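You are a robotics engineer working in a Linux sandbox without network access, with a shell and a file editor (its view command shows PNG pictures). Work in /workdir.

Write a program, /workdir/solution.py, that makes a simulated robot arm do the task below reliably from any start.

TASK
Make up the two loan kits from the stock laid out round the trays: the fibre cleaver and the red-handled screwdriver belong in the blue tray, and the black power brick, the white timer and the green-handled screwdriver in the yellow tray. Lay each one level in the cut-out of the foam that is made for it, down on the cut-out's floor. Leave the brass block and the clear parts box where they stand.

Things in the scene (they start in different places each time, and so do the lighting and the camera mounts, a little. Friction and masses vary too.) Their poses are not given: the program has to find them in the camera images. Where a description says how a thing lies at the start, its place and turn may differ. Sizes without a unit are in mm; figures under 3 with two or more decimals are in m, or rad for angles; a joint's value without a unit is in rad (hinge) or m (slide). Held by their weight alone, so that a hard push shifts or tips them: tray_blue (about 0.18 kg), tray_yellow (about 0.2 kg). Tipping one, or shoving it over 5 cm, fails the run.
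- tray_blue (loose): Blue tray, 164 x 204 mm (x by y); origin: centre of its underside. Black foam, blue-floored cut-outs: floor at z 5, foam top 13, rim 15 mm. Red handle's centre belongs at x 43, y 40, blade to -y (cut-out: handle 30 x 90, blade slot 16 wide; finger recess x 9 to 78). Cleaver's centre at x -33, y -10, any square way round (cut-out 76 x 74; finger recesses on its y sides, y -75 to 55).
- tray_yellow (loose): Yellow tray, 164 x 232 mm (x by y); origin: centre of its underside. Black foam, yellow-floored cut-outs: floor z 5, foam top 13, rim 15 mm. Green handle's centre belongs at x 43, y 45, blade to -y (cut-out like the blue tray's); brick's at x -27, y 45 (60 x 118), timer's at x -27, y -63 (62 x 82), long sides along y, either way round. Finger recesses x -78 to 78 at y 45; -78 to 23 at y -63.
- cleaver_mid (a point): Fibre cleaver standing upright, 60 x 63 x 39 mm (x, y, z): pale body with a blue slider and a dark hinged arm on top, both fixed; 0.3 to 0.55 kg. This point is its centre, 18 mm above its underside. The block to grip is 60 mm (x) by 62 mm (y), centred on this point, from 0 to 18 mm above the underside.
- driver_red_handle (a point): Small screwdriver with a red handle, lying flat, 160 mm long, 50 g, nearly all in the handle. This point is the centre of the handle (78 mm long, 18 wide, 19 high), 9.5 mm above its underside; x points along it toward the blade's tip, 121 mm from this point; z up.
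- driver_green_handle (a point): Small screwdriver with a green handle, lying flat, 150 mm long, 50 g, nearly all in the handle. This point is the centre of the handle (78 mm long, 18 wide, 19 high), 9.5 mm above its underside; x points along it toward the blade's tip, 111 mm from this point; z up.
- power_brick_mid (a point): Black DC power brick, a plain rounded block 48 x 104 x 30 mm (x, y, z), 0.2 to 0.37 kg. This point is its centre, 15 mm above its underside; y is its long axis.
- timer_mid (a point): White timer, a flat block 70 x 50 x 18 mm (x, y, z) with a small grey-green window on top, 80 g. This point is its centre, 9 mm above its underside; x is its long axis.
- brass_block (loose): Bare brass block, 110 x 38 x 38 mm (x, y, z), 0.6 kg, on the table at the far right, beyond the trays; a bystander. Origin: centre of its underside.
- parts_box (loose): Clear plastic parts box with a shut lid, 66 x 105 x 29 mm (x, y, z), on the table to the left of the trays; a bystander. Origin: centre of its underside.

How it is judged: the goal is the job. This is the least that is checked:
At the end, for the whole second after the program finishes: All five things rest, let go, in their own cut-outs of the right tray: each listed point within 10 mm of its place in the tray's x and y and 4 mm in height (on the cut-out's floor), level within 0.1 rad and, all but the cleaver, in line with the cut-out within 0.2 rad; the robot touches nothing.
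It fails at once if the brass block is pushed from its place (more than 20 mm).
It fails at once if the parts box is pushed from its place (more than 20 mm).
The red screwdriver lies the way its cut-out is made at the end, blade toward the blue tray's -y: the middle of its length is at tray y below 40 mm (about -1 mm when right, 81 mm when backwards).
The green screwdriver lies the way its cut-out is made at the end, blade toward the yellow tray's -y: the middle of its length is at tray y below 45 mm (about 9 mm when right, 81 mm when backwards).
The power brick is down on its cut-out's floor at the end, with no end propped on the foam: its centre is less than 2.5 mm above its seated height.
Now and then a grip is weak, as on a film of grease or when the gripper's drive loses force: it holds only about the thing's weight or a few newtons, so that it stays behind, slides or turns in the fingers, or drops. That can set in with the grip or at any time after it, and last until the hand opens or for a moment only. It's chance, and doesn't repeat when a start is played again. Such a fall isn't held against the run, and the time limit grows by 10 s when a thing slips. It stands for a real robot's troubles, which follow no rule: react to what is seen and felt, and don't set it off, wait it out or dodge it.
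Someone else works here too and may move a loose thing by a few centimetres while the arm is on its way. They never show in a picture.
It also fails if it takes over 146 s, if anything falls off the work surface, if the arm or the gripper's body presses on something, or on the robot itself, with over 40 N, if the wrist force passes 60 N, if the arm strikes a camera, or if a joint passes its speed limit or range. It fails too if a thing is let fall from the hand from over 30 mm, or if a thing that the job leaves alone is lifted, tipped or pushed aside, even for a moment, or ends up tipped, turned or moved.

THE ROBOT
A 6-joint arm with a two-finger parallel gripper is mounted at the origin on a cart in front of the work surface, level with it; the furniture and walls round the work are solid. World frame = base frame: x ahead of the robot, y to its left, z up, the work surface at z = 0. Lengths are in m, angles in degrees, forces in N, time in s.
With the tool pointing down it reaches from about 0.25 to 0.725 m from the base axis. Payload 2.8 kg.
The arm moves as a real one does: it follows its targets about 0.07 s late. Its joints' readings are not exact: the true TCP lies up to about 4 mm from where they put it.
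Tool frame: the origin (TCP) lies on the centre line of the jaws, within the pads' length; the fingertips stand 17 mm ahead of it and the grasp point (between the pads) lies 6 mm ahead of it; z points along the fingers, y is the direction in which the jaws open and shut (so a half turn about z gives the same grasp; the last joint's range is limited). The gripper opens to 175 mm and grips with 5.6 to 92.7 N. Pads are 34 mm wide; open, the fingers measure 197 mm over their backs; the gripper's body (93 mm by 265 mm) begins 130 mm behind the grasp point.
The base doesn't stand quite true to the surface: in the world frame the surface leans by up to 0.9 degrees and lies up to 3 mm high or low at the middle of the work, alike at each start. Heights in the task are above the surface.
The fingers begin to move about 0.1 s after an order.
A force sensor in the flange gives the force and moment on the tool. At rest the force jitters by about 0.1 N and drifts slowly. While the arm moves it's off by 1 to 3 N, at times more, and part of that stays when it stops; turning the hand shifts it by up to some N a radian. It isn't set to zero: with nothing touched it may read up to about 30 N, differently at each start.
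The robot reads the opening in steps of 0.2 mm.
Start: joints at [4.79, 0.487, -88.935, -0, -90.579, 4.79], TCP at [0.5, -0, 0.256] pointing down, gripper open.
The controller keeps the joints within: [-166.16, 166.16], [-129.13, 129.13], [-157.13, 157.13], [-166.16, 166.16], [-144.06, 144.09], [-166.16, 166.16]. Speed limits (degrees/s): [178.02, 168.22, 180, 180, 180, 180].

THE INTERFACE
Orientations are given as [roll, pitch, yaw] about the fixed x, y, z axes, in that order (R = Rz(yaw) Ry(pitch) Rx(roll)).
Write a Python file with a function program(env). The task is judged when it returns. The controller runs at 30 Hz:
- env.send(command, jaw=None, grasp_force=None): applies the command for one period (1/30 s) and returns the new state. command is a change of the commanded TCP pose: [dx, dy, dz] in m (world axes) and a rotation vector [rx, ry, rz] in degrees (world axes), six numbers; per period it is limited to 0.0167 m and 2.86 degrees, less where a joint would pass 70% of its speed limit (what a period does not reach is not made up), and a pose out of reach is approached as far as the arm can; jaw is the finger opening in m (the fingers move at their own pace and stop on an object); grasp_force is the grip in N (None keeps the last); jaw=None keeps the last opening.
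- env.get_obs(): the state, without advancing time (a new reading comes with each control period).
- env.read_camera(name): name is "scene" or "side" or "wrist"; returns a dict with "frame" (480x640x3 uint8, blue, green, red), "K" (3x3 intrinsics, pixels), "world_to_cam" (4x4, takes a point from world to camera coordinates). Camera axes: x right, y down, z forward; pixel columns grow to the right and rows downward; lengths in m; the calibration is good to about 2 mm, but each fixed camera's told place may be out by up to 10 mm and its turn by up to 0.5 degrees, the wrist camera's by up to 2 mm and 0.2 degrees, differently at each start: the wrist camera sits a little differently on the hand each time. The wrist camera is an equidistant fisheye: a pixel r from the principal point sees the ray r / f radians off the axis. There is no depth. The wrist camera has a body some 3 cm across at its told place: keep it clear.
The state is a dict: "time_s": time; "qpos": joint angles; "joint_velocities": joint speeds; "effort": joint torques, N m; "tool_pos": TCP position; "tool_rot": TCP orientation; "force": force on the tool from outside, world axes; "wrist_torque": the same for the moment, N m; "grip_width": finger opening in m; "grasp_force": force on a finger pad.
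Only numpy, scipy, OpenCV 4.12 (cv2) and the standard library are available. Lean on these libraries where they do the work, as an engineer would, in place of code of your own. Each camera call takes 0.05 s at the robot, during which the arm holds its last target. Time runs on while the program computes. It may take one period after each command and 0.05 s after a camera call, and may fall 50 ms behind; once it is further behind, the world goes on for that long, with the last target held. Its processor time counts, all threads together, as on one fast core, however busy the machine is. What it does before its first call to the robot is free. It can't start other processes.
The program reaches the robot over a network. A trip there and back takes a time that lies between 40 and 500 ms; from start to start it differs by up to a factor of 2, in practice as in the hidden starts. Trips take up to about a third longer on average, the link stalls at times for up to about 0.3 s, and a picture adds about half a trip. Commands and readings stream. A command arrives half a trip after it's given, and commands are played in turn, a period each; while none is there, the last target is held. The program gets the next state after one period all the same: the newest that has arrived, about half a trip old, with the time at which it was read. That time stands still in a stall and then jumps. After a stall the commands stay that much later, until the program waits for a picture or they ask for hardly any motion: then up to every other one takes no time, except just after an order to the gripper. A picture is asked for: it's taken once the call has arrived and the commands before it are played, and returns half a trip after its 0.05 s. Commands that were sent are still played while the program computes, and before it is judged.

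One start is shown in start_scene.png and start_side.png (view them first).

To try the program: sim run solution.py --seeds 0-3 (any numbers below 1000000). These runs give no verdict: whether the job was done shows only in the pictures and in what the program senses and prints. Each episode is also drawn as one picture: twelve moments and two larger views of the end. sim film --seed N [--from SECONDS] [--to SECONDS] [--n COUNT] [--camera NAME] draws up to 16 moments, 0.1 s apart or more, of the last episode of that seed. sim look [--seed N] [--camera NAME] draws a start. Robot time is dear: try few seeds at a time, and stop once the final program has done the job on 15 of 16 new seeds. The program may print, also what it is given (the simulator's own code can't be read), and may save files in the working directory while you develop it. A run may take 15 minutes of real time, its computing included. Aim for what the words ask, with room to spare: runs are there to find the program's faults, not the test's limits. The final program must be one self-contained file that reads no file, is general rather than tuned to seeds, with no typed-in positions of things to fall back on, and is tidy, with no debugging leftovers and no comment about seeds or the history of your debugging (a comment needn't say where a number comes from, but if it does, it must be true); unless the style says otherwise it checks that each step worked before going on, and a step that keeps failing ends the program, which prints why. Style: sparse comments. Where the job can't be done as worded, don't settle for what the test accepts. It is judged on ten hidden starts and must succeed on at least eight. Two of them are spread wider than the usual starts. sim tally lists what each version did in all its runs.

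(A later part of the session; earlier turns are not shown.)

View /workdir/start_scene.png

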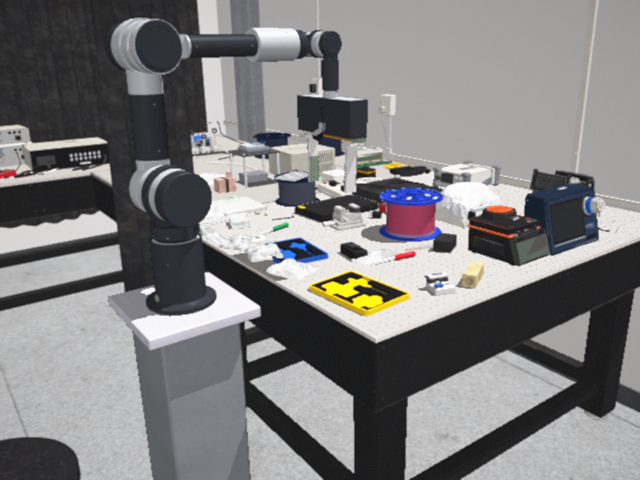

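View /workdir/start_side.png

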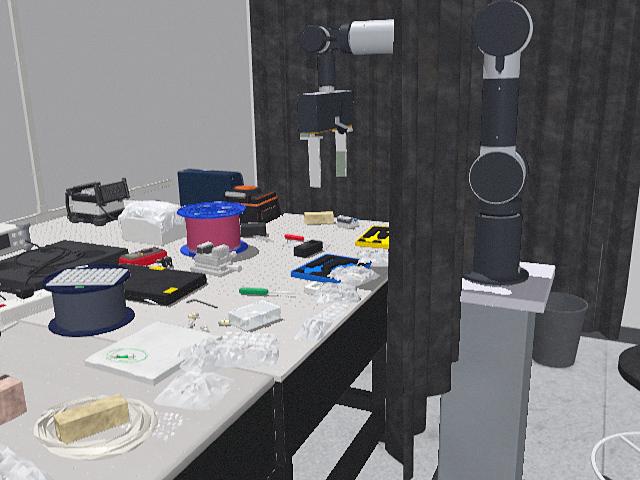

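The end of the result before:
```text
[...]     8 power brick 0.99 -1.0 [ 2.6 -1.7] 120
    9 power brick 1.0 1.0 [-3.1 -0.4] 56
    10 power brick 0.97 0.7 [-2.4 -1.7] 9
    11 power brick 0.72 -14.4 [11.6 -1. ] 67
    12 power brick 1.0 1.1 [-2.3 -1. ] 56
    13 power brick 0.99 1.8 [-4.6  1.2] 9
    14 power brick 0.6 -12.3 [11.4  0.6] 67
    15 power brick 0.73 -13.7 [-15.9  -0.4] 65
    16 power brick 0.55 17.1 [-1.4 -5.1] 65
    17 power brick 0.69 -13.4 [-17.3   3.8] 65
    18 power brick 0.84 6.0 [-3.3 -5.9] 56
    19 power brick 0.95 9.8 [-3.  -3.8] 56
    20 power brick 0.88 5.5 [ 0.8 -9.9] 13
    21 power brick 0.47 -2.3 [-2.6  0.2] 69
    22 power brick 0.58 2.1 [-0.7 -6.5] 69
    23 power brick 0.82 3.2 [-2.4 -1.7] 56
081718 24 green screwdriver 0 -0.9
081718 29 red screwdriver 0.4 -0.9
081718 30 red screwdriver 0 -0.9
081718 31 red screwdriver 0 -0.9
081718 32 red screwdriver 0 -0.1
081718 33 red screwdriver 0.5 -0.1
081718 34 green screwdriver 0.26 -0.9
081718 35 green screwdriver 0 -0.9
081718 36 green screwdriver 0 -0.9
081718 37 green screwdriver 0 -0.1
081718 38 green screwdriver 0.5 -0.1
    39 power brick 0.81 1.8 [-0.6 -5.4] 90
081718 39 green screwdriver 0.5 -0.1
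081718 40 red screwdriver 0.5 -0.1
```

```bash
cd /workdir; sim run dev.py --seeds 7,30,34,37 2>&1 | cut -c1-150
```

```text
seed 7: ran (81.25 s, 3.34 s of it while the program computed)
  peaks (forces smoothed over 0.04 s; joint_speed as a share of its limit): {'wrist_N': 21.84, 'joint_speed': 0.51}
  printed:
       4.2 s  blue  0.97 yello 0.87 power 0.00 cleav 0.86 timer 0.96 red s 1.00 green 1.00 brass 1.00 parts 0.00
      13.8 s     [v6] green screwdriver sc 0.96 at [0.518 0.34 ] yaw -2 ax 1 open 40 ground 5 cost 2.7 vote 1.38
                touch [0.518 0.34 ] res -0.0
      18.1 s     [v8] grip True ref 0.87 sc 0.83 d 0.2 inhand [-0.1 -0.8 -4.7] w 18.3 F 24.9
      20.8 s     [v9] grip True ref 0.87 sc 0.87 d 0.4 inhand [-0.1 -0.8 -4.7] w 18.3 F 24.9
      23.6 s     set_down early 0.2
      25.2 s     [v10] confirm green screwdriver True felt True sc 0.96 tray 0.68 off [-0.3  0.5  3.9] 0.9
      25.2 s  the green screwdriver is in the yellow tray
      26.7 s     [v11] power brick sc 0.99 at [0.37  0.394] yaw 105 ax 0 open 70 ground 5 cost 1.2 vote 0.00
                touch [0.37  0.394] res -0.0
      30.4 s     [v13] grip True ref 0.90 sc 0.93 d 0.1 inhand [ 0.5 -1.4 -9.1] w 47.9 F 40.0
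      31.9 s     [v14] grip True ref 0.90 sc 0.89 d 0.3 inhand [ 0.5 -1.4 -9.1] w 47.9 F 40.0
      34.8 s     set_down early -0.1
      36.5 s     [v15] confirm power brick True felt True sc 0.73 tray 0.62 off [ 0.5 -0.7  0.2] 0.1
      36.5 s  the power brick is in the yellow tray
      39.3 s     [v16] cleaver sc 0.90 at [ 0.565 -0.437] yaw -6 ax 1 open 84 ground -1 cost 0.5 vote 0.00
                touch [ 0.565 -0.437] res 0.1
      44.2 s     [v18] grip True ref 0.95 sc 0.95 d 0.2 inhand [-0.1  0.2 -5.7] w 61.8 F 50.0
      45.8 s     [v19] grip True ref 0.95 sc 0.92 d 0.3 inhand [-0.1  0.2 -5.7] w 61.8 F 50.0
      48.6 s     set_down early 0.2
      50.3 s     [v20] confirm cleaver True felt True sc 1.00 tray 0.95 off [-0.4 -0.4  2.3] -0.1
      50.3 s  the cleaver is in the blue tray
      51.9 s     [v21] red screwdriver sc 0.98 at [ 0.704 -0.187] yaw 18 ax 1 open 40 ground 1 cost 2.3 vote 0.74
                touch [ 0.704 -0.187] res -0.2
      56.0 s     [v23] grip True ref 0.87 sc 0.83 d 0.2 inhand [ 0.2 -0.7 -4.7] w 18.3 F 25.0
      58.0 s     [v24] grip True ref 0.87 sc 0.77 d 1.2 inhand [ 0.2 -0.7 -4.7] w 18.3 F 25.0
      60.9 s     set_down early 0.0
      62.7 s     [v25] confirm red screwdriver False felt True sc 0.89 tray 0.97 off [-0.8  0.9  7.3] 0.4
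      62.7 s  the red screwdriver is not in its cut-out yet
      63.2 s     [v26] red screwdriver sc 0.96 at [ 0.471 -0.155] yaw 88 ax 1 open 40 ground 16 cost 1.8 vote 0.40
      66.0 s  the grip on the red screwdriver is wrong, 0 mm wide
      67.4 s     [v27] red screwdriver sc 1.00 at [ 0.471 -0.153] yaw 87 ax 1 open 40 ground 16 cost 1.8 vote 0.40
      70.3 s  the grip on the red screwdriver is wrong, 0 mm wide
      71.7 s     [v28] red screwdriver sc 0.96 at [ 0.471 -0.153] yaw 87 ax 1 open 40 ground 16 cost 1.8 vote 0.40
      74.6 s  the grip on the red screwdriver is wrong, 0 mm wide
      75.9 s     [v29] red screwdriver sc 0.96 at [ 0.471 -0.152] yaw 87 ax 1 open 40 ground 16 cost 1.8 vote 0.40
      78.9 s  the grip on the red screwdriver is wrong, 0 mm wide
      79.4 s  stopped: the red screwdriver is not laid after 5 attempts
    082143_1953
seed 30: ran (97.49 s, 1.47 s of it while the program computed)
  peaks (forces smoothed over 0.04 s; joint_speed as a share of its limit): {'wrist_N': 23.28, 'joint_speed': 0.58}
  printed:
       4.3 s  blue  0.91 yello 0.93 power 1.00 cleav 0.84 timer 1.00 red s 1.00 green 1.00 brass 1.00 parts 0.77
       6.2 s     [v2] cleaver sc 0.91 at [ 0.523 -0.364] yaw 13 ax 1 open 84 ground -1 cost 0.8 vote 0.00
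                touch [ 0.523 -0.364] res 0.0
      10.3 s     [v4] grip True ref 0.93 sc 0.89 d 0.2 inhand [-0.2 -0.2 -5.9] w 61.8 F 50.0
      12.9 s     [v5] grip True ref 0.93 sc 0.96 d 0.2 inhand [-0.2 -0.2 -5.9] w 61.8 F 50.0
      16.3 s     set_down early 0.0
      18.1 s     [v6] confirm cleaver True felt True sc 0.85 tray 0.78 off [-0.2  0.2  1.5] 0.3
      18.1 s  the cleaver is in the blue tray
      20.1 s     [v7] green screwdriver sc 0.93 at [ 0.637 -0.134] yaw -7 ax 1 open 40 ground 1 cost 2.4 vote 1.14
                touch [ 0.637 -0.134] res -0.1
      24.0 s     [v9] grip True ref 0.97 sc 0.97 d 0.1 inhand [-0.1 -1.3 -4.8] w 18.3 F 24.9
      26.6 s     [v10] grip True ref 0.97 sc 1.00 d 0.7 inhand [-0.1 -1.3 -4.8] w 18.3 F 24.9
      29.3 s     set_down early 0.0
      31.0 s     [v11] confirm green screwdriver True felt True sc 0.93 tray 0.86 off [-0.2  0.3  1.9] 0.7
      31.0 s  the green screwdriver is in the yellow tray
      32.2 s     [v12] power brick sc 1.00 at [0.626 0.012] yaw 93 ax 0 open 70 ground 3 cost 1.7 vote 0.00
                touch [0.626 0.012] res 0.0
      36.0 s     [v14] grip True ref 0.96 sc 0.97 d 0.2 inhand [-0.1 -1.8 -9.2] w 47.9 F 40.0
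      37.4 s     [v15] grip True ref 0.96 sc 0.99 d 0.5 inhand [-0.1 -1.8 -9.2] w 47.9 F 40.0
      41.0 s     set_down early -0.1
      42.7 s     [v16] confirm power brick True felt True sc 0.94 tray 0.73 off [ 0.6 -0.3  2. ] 0.2
      42.7 s  the power brick is in the yellow tray
      45.5 s     [v17] red screwdriver sc 0.98 at [0.559 0.349] yaw -18 ax 1 open 40 ground 5 cost 4.6 vote 0.50
                touch [0.559 0.349] res -0.0
      49.5 s     [v19] grip True ref 0.96 sc 0.96 d 0.1 inhand [-8.1 -1.2 -4.8] w 18.3 F 24.8
      52.5 s     [v20] grip True ref 0.96 sc 1.00 d 1.2 inhand [-8.1 -1.2 -4.8] w 18.3 F 24.8
      55.0 s     set_down early 2.9
      56.7 s     [v21] confirm red screwdriver False felt True sc 1.00 tray 0.69 off [-0.7  0.1  6.5] 0.8
      56.7 s  the red screwdriver is not in its cut-out yet
      57.3 s     [v22] red screwdriver sc 0.98 at [0.452 0.2  ] yaw 92 ax 1 open 40 ground 19 cost 1.1 vote 0.40
      61.8 s     [v24] grip True ref 0.96 sc 1.00 d 0.3 inhand [ 0.7 -1.7 -4.6] w 18.1 F 25.0
      62.5 s     [v25] grip True ref 0.96 sc 0.96 d 0.2 inhand [ 0.7 -1.7 -4.6] w 18.1 F 25.0
      64.7 s     set_down early 8.3
      66.4 s     [v26] confirm red screwdriver False felt False sc 1.00 tray 0.74 off [ 2.5 -0.1  5.9] 0.3
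      66.4 s  the red screwdriver is not in its cut-out yet
      66.8 s     [v27] red screwdriver sc 1.00 at [0.452 0.197] yaw 91 ax 1 open 40 ground 19 cost 1.1 vote 0.40
      71.2 s     [v29] grip True ref 0.96 sc 0.96 d 0.3 inhand [ 0.7 -1.8 -4.6] w 18.1 F 25.0
      71.8 s     [v30] grip True ref 0.96 sc 1.00 d 0.2 inhand [ 0.7 -1.8 -4.6] w 18.1 F 25.0
      74.6 s     set_down early 8.8
      76.2 s     [v31] confirm red screwdriver False felt False sc 1.00 tray 0.73 off [ 2.2 -0.3  6. ] 0.4
      76.2 s  the red screwdriver is not in its cut-out yet
      76.7 s     [v32] red screwdriver sc 1.00 at [0.452 0.197] yaw 92 ax 1 open 40 ground 19 cost 1.1 vote 0.40
      81.0 s     [v34] grip True ref 0.96 sc 0.96 d 0.3 inhand [ 0.7 -1.8 -4.6] w 18.1 F 25.0
      81.7 s     [v35] grip True ref 0.96 sc 1.00 d 0.2 inhand [ 0.7 -1.8 -4.6] w 18.1 F 25.0
      84.1 s     set_down early 8.8
      85.8 s     [v36] confirm red screwdriver False felt False sc 1.00 tray 0.73 off [ 2.3 -0.2  5.8] 0.4
      85.8 s  the red screwdriver is not in its cut-out yet
      86.2 s     [v37] red screwdriver sc 1.00 at [0.452 0.197] yaw 91 ax 1 open 40 ground 19 cost 1.1 vote 0.40
      90.9 s     [v39] grip True ref 0.96 sc 0.96 d 0.4 inhand [ 0.6 -1.8 -4.6] w 18.1 F 25.0
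      91.5 s     [v40] grip True ref 0.96 sc 1.00 d 0.2 inhand [ 0.6 -1.8 -4.6] w 18.1 F 25.0
      94.1 s     set_down early 8.4
      95.8 s     [v41] confirm red screwdriver False felt False sc 1.00 tray 0.73 off [ 2.2 -0.3  6. ] 0.4
      95.8 s  the red screwdriver is not in its cut-out yet
      95.8 s  stopped: the red screwdriver is not laid after 5 attempts
    082154_1954
seed 34: ran (108.21 s, 1.6 s of it while the program computed)
  peaks (forces smoothed over 0.04 s; joint_speed as a share of its limit): {'wrist_N': 20.61, 'joint_speed': 0.58}
  printed:
       4.4 s  blue  0.99 yello 0.91 power 1.00 cleav 0.83 timer 0.96 red s 1.00 green 1.00 brass 1.00 parts 1.00
       6.6 s     [v2] cleaver sc 0.92 at [0.631 0.004] yaw -1 ax 1 open 84 ground 3 cost 0.2 vote 0.00
                touch [0.631 0.004] res 0.2
      10.8 s     [v4] grip True ref 0.97 sc 0.96 d 0.1 inhand [ 0.1  0.2 -5.8] w 61.8 F 50.0
      12.2 s     [v5] grip True ref 0.97 sc 0.95 d 0.1 inhand [ 0.1  0.2 -5.8] w 61.8 F 50.0
      15.5 s     set_down early 0.0
      17.5 s     [v6] confirm cleaver True felt True sc 1.00 tray 0.96 off [-0.2 -0.1  2.9] -0.1
      17.5 s  the cleaver is in the blue tray
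      19.2 s     [v7] timer sc 0.89 at [0.461 0.445] yaw -27 ax 1 open 72 ground 6 cost 2.4 vote 0.00
                touch [0.461 0.445] res 0.0
      23.5 s     [v9] grip True ref 0.92 sc 0.96 d 0.1 inhand [ 0.3 -1.  -5.8] w 49.9 F 25.0
      26.6 s     [v10] grip True ref 0.92 sc 0.96 d 0.1 inhand [ 0.3 -1.  -5.8] w 49.9 F 25.0
      29.3 s     set_down early 0.2
      31.2 s     [v11] confirm timer True felt True sc 1.00 tray 0.86 off [0.3 0.1 2.5] 0.2
      31.2 s  the timer is in the yellow tray
      32.8 s     [v12] power brick sc 1.00 at [ 0.584 -0.4  ] yaw -89 ax 0 open 70 ground -1 cost 1.3 vote 0.00
                touch [ 0.584 -0.4  ] res -0.2
      37.0 s     [v14] grip True ref 0.93 sc 0.92 d 0.1 inhand [ 0.  -1.2 -9.1] w 47.9 F 40.0
      39.1 s     [v15] grip True ref 0.93 sc 0.88 d 0.1 inhand [ 0.  -1.2 -9.1] w 47.9 F 40.0
      42.7 s     set_down early 0.2
      44.4 s     [v16] confirm power brick True felt True sc 0.87 tray 0.91 off [-0.9  0.   2.6] 0.1
      44.4 s  the power brick is in the yellow tray
      47.1 s     [v17] green screwdriver sc 0.96 at [ 0.611 -0.265] yaw 14 ax 1 open 40 ground 0 cost 2.4 vote 0.50
                touch [ 0.611 -0.265] res -0.2
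      51.1 s     [v19] grip False ref 0.90 sc 0.97 d 0.2 inhand [-0.  -0.6 -4.7] w 18.4 F 3.8
      51.1 s  the green screwdriver slips in the fingers
      56.0 s     set_down early 6.6
      57.3 s     [v20] green screwdriver sc 0.96 at [ 0.611 -0.266] yaw 14 ax 1 open 40 ground 0 cost 2.5 vote 0.40
                touch [ 0.611 -0.266] res -0.1
      61.6 s     [v22] grip True ref 0.97 sc 0.93 d 0.2 inhand [-0.1 -0.7 -4.7] w 18.3 F 25.0
      63.8 s     [v23] grip True ref 0.97 sc 1.00 d 0.5 inhand [-0.1 -0.7 -4.7] w 18.3 F 25.0
      67.1 s     set_down early 0.1
      68.9 s     [v24] confirm green screwdriver True felt True sc 0.93 tray 0.79 off [-0.4  0.5  3.9] -0.1
      68.9 s  the green screwdriver is in the yellow tray
      71.7 s     [v25] red screwdriver sc 1.00 at [0.564 0.354] yaw -8 ax 1 open 40 ground 5 cost 2.7 vote 0.74
                touch [0.564 0.354] res -0.2
      75.7 s     [v27] grip True ref 0.97 sc 0.93 d 0.1 inhand [-0.1 -0.6 -4.7] w 18.3 F 24.9
      78.7 s     [v28] grip True ref 0.97 sc 0.77 d 1.5 inhand [-0.1 -0.6 -4.7] w 18.3 F 24.9
      81.6 s     set_down early 0.3
      83.4 s     [v29] confirm red screwdriver False felt True sc 0.91 tray 0.97 off [-1.3  0.7  7.2] 0.9
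      83.4 s  the red screwdriver is not in its cut-out yet
      83.9 s     [v30] red screwdriver sc 0.98 at [0.625 0.21 ] yaw 92 ax 1 open 40 ground 19 cost 1.2 vote 0.40
      89.0 s     [v32] grip False ref 0.93 sc 0.13 d 4.1 inhand [ 0.4 -1.9 -5. ] w 0.5 F 0.0
      89.0 s  the red screwdriver slips in the fingers
      90.6 s     [v34] red screwdriver sc 0.96 at [0.621 0.211] yaw 92 ax 1 open 40 ground 19 cost 1.2 vote 0.40
      94.4 s  the grip on the red screwdriver is wrong, 0 mm wide
      95.9 s     [v35] red screwdriver sc 1.00 at [0.62  0.211] yaw 92 ax 1 open 40 ground 19 cost 1.2 vote 0.40
     100.1 s  the grip on the red screwdriver is wrong, 0 mm wide
     101.6 s     [v36] red screwdriver sc 1.00 at [0.619 0.212] yaw 92 ax 1 open 40 ground 19 cost 1.2 vote 0.40
     105.8 s  the grip on the red screwdriver is wrong, 0 mm wide
     106.3 s  stopped: the red screwdriver is not laid after 5 attempts
    082216_1955
seed 37: ran (147.3 s, 2.32 s of it while the program computed)
  peaks (forces smoothed over 0.04 s; joint_speed as a share of its limit): {'wrist_N': 20.95, 'joint_speed': 0.56}
  printed:
       4.4 s  blue  0.91 yello 0.91 power 1.00 cleav 0.94 timer 1.00 red s 1.00 green 1.00 brass 0.90 parts 0.74
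       6.7 s     [v2] cleaver sc 0.93 at [ 0.589 -0.409] yaw -26 ax 1 open 84 ground -1 cost 0.7 vote 0.00
                touch [ 0.589 -0.409] res 0.2
      11.2 s     [v4] grip True ref 0.96 sc 0.96 d 0.2 inhand [ 0.3 -0.1 -6. ] w 61.8 F 50.0
      12.9 s     [v5] grip True ref 0.96 sc 0.96 d 0.2 inhand [ 0.3 -0.1 -6. ] w 61.8 F 50.0
      16.1 s     set_down early -0.2
      17.8 s     [v6] confirm cleaver True felt True sc 1.00 tray 0.87 off [-0.8 -0.3  1.6] -0.0
      17.8 s  the cleaver is in the blue tray
      20.2 s     [v8] green screwdriver sc 0.96 at [ 0.616 -0.311] yaw -10 ax 1 open 40 ground 0 cost 2.3 vote 0.56
                touch [ 0.616 -0.311] res -0.2
      24.3 s     [v10] grip True ref 0.97 sc 0.97 d 0.1 inhand [ 0.1 -1.2 -4.8] w 18.3 F 25.0
      26.9 s     [v11] grip True ref 0.97 sc 1.00 d 0.8 inhand [ 0.1 -1.2 -4.8] w 18.3 F 25.0
      30.0 s     set_down early 0.3
      31.7 s     [v12] confirm green screwdriver True felt True sc 0.96 tray 0.89 off [ 0.1 -0.1  1.9] -0.0
      31.7 s  the green screwdriver is in the yellow tray
      33.2 s     [v13] power brick sc 1.00 at [0.457 0.431] yaw 76 ax 0 open 70 ground 5 cost 0.9 vote 0.00
                touch [0.457 0.431] res 0.1
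      37.5 s     [v15] grip True ref 0.97 sc 0.99 d 0.2 inhand [ 0.3 -1.5 -9.3] w 47.9 F 40.0
      39.1 s     [v16] grip True ref 0.97 sc 0.99 d 0.3 inhand [ 0.3 -1.5 -9.3] w 47.9 F 40.0
      42.3 s     set_down early -0.1
      44.0 s     [v17] confirm power brick True felt True sc 0.84 tray 0.73 off [ 0.6 -0.   1.1] 0.2
      44.0 s  the power brick is in the yellow tray
      46.4 s     [v18] timer sc 1.00 at [0.69  0.083] yaw -4 ax 1 open 72 ground 3 cost 2.3 vote 0.00
                touch [0.69  0.083] res 0.3
      50.4 s     [v20] grip True ref 0.99 sc 0.93 d 0.3 inhand [ 1.  -1.3 -6.1] w 49.9 F 25.0
      52.9 s     [v21] grip True ref 0.99 sc 0.88 d 0.2 inhand [ 1.  -1.3 -6.1] w 49.9 F 25.0
      55.5 s     set_down early 0.2
      57.2 s     [v22] confirm timer True felt True sc 0.92 tray 0.80 off [-0.1 -0.1  2.2] -0.4
      57.2 s  the timer is in the yellow tray
      60.1 s     [v23] red screwdriver sc 0.96 at [0.597 0.302] yaw -29 ax 1 open 40 ground 5 cost 3.5 vote 0.72
                touch [0.597 0.302] res 0.0
      64.1 s     [v25] grip True ref 0.97 sc 0.97 d 0.0 inhand [ 0.1 -1.1 -4.8] w 18.3 F 11.1
      67.5 s     [v26] grip True ref 0.97 sc 0.87 d 0.9 inhand [ 0.1 -1.1 -4.8] w 18.3 F 11.1
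      70.9 s     set_down early -5.0
      72.7 s     [v27] confirm red screwdriver True felt False sc 0.91 tray 0.79 off [-0.6 -2.2  4.8] 0.9
      72.7 s  the red screwdriver is in the blue tray
      75.1 s     [v28] confirm cleaver True felt True sc 1.00 tray 0.89 off [-0.8 -0.2  2.7] 0.1
      75.1 s     [v28] confirm red screwdriver False felt True sc 0.96 tray 0.89 off [ 0.9 -2.3  6.2] 1.0
      75.1 s  the red screwdriver is out of its cut-out
      76.6 s     [v29] confirm power brick False felt True sc 0.97 tray 0.81 off [ 1.6 -1.   7.4] 0.0
      76.6 s  the power brick is out of its cut-out
      76.6 s     [v29] confirm timer True felt True sc 0.89 tray 0.81 off [-0.5 -0.7  2.9] 0.3
      76.6 s     [v29] confirm green screwdriver True felt True sc 0.96 tray 0.81 off [ 0.1 -0.1  4.3] 0.0
      79.0 s  the power brick has moved by 18 mm
      79.7 s  the power brick has moved by 15 mm
      80.3 s     [v32] power brick sc 0.76 at [0.423 0.19 ] yaw 85 ax 0 open 70 ground 18 cost 1.0 vote 0.40
      84.9 s     [v34] grip True ref 0.38 sc 0.40 d 1.2 inhand [ 0.2 -0.2 -9.4] w 47.8 F 40.0
      85.7 s     [v35] grip True ref 0.38 sc 0.38 d 1.0 inhand [ 0.2 -0.2 -9.4] w 47.8 F 40.0
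      88.4 s     set_down early 8.0
      90.0 s     [v36] confirm power brick True felt False sc 0.84 tray 0.73 off [ 2.  -0.2  1.3] -0.1
      90.0 s  the power brick is in the yellow tray
      91.7 s     [v37] red screwdriver sc 1.00 at [ 0.593 -0.07 ] yaw 94 ax 1 open 40 ground 17 cost 1.7 vote 0.40
      96.5 s     [v39] grip True ref 1.00 sc 0.97 d 0.8 inhand [-0.  -2.8 -4.8] w 18.3 F 17.7
      97.2 s     [v40] grip True ref 1.00 sc 0.97 d 0.7 inhand [-0.  -2.8 -4.8] w 18.3 F 17.7
     100.6 s     set_down early -5.0
     102.3 s     [v41] confirm red screwdriver False felt False sc 0.96 tray 0.74 off [-0.2 -3.9  5.3] 0.5
     102.3 s  the red screwdriver is not in its cut-out yet
     102.8 s     [v42] red screwdriver sc 1.00 at [ 0.595 -0.07 ] yaw 93 ax 1 open 40 ground 17 cost 1.7 vote 0.40
     107.7 s     [v44] grip True ref 0.97 sc 0.97 d 0.7 inhand [ 0.1 -2.6 -4.7] w 18.3 F 25.0
     108.3 s     [v45] grip True ref 0.97 sc 0.97 d 0.6 inhand [ 0.1 -2.6 -4.7] w 18.3 F 25.0
     111.5 s     set_down early 0.0
     113.3 s     [v46] confirm red screwdriver True felt True sc 0.91 tray 0.81 off [-0.4 -1.3  4.9] -0.3
     113.3 s  the red screwdriver is in the blue tray
     115.7 s     [v47] confirm cleaver True felt True sc 1.00 tray 0.88 off [-0.9 -0.3  2.3] 0.2
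     115.7 s     [v47] confirm red screwdriver False felt True sc 0.96 tray 0.88 off [ 1.1 -1.5  6.1] 0.0
     115.7 s  the red screwdriver is out of its cut-out
     117.2 s     [v48] confirm power brick False felt True sc 0.84 tray 0.81 off [ 2.8 -2.6  6.1] 0.0
     117.2 s  the power brick is out of its cut-out
     117.2 s     [v48] confirm timer True felt True sc 0.88 tray 0.81 off [-0.5 -0.6  2.9] 0.2
     117.2 s     [v48] confirm green screwdriver True felt True sc 0.93 tray 0.81 off [ 0.2 -0.3  4.3] 0.1
     119.6 s     [v49] power brick sc 0.84 at [0.421 0.189] yaw 85 ax 0 open 70 ground 18 cost 1.0 vote 0.40
     124.2 s     [v51] grip True ref 0.99 sc 0.99 d 0.2 inhand [ 0.5 -2.6 -9.4] w 47.9 F 40.0
     125.0 s     [v52] grip True ref 0.99 sc 1.00 d 0.2 inhand [ 0.5 -2.6 -9.4] w 47.9 F 40.0
     128.1 s     set_down early -0.4
     129.8 s     [v53] confirm power brick True felt True sc 0.84 tray 0.74 off [-0.6 -0.2  1. ] 0.0
     129.8 s  the power brick is in the yellow tray
     131.5 s     [v54] red screwdriver sc 0.98 at [ 0.597 -0.07 ] yaw 92 ax 1 open 40 ground 17 cost 1.7 vote 0.40
     136.3 s     [v56] grip True ref 1.00 sc 0.97 d 0.8 inhand [-0.2 -2.6 -4.7] w 18.3 F 24.9
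     137.0 s     [v57] grip True ref 1.00 sc 0.97 d 0.7 inhand [-0.2 -2.6 -4.7] w 18.3 F 24.9
     140.0 s     set_down early 0.0
     141.7 s     [v58] confirm red screwdriver True felt True sc 0.93 tray 0.79 off [-0.3 -1.2  4.9] -0.1
     141.7 s  the red screwdriver is in the blue tray
     144.1 s     [v59] confirm cleaver True felt True sc 1.00 tray 0.88 off [-0.8 -0.2  2.4] 0.0
     144.1 s     [v59] confirm red screwdriver False felt True sc 0.96 tray 0.88 off [ 0.8 -1.4  5.9] 0.1
     144.1 s  the red screwdriver is out of its cut-out
     145.6 s     [v60] confirm power brick False felt True sc 0.99 tray 0.84 off [ 0.4 -1.   7.1] -0.1
     145.6 s  the power brick is out of its cut-out
     145.6 s     [v60] confirm timer True felt True sc 0.88 tray 0.84 off [-0.6 -0.6  2.8] 0.3
     145.6 s     [v60] confirm green screwdriver True felt True sc 0.93 tray 0.84 off [ 0.2 -0.3  4.3] 0.0
     145.6 s  stopped: the kits keep failing their inspection
    082239_1952
seed 7 drawn, picture: /workdir/pics/film_9_7.png
seed 30 drawn, picture: /workdir/pics/film_9_30.png
seed 34 drawn, picture: /workdir/pics/film_9_34.png
seed 37 drawn, picture: /workdir/pics/film_9_37.png
4 run
```

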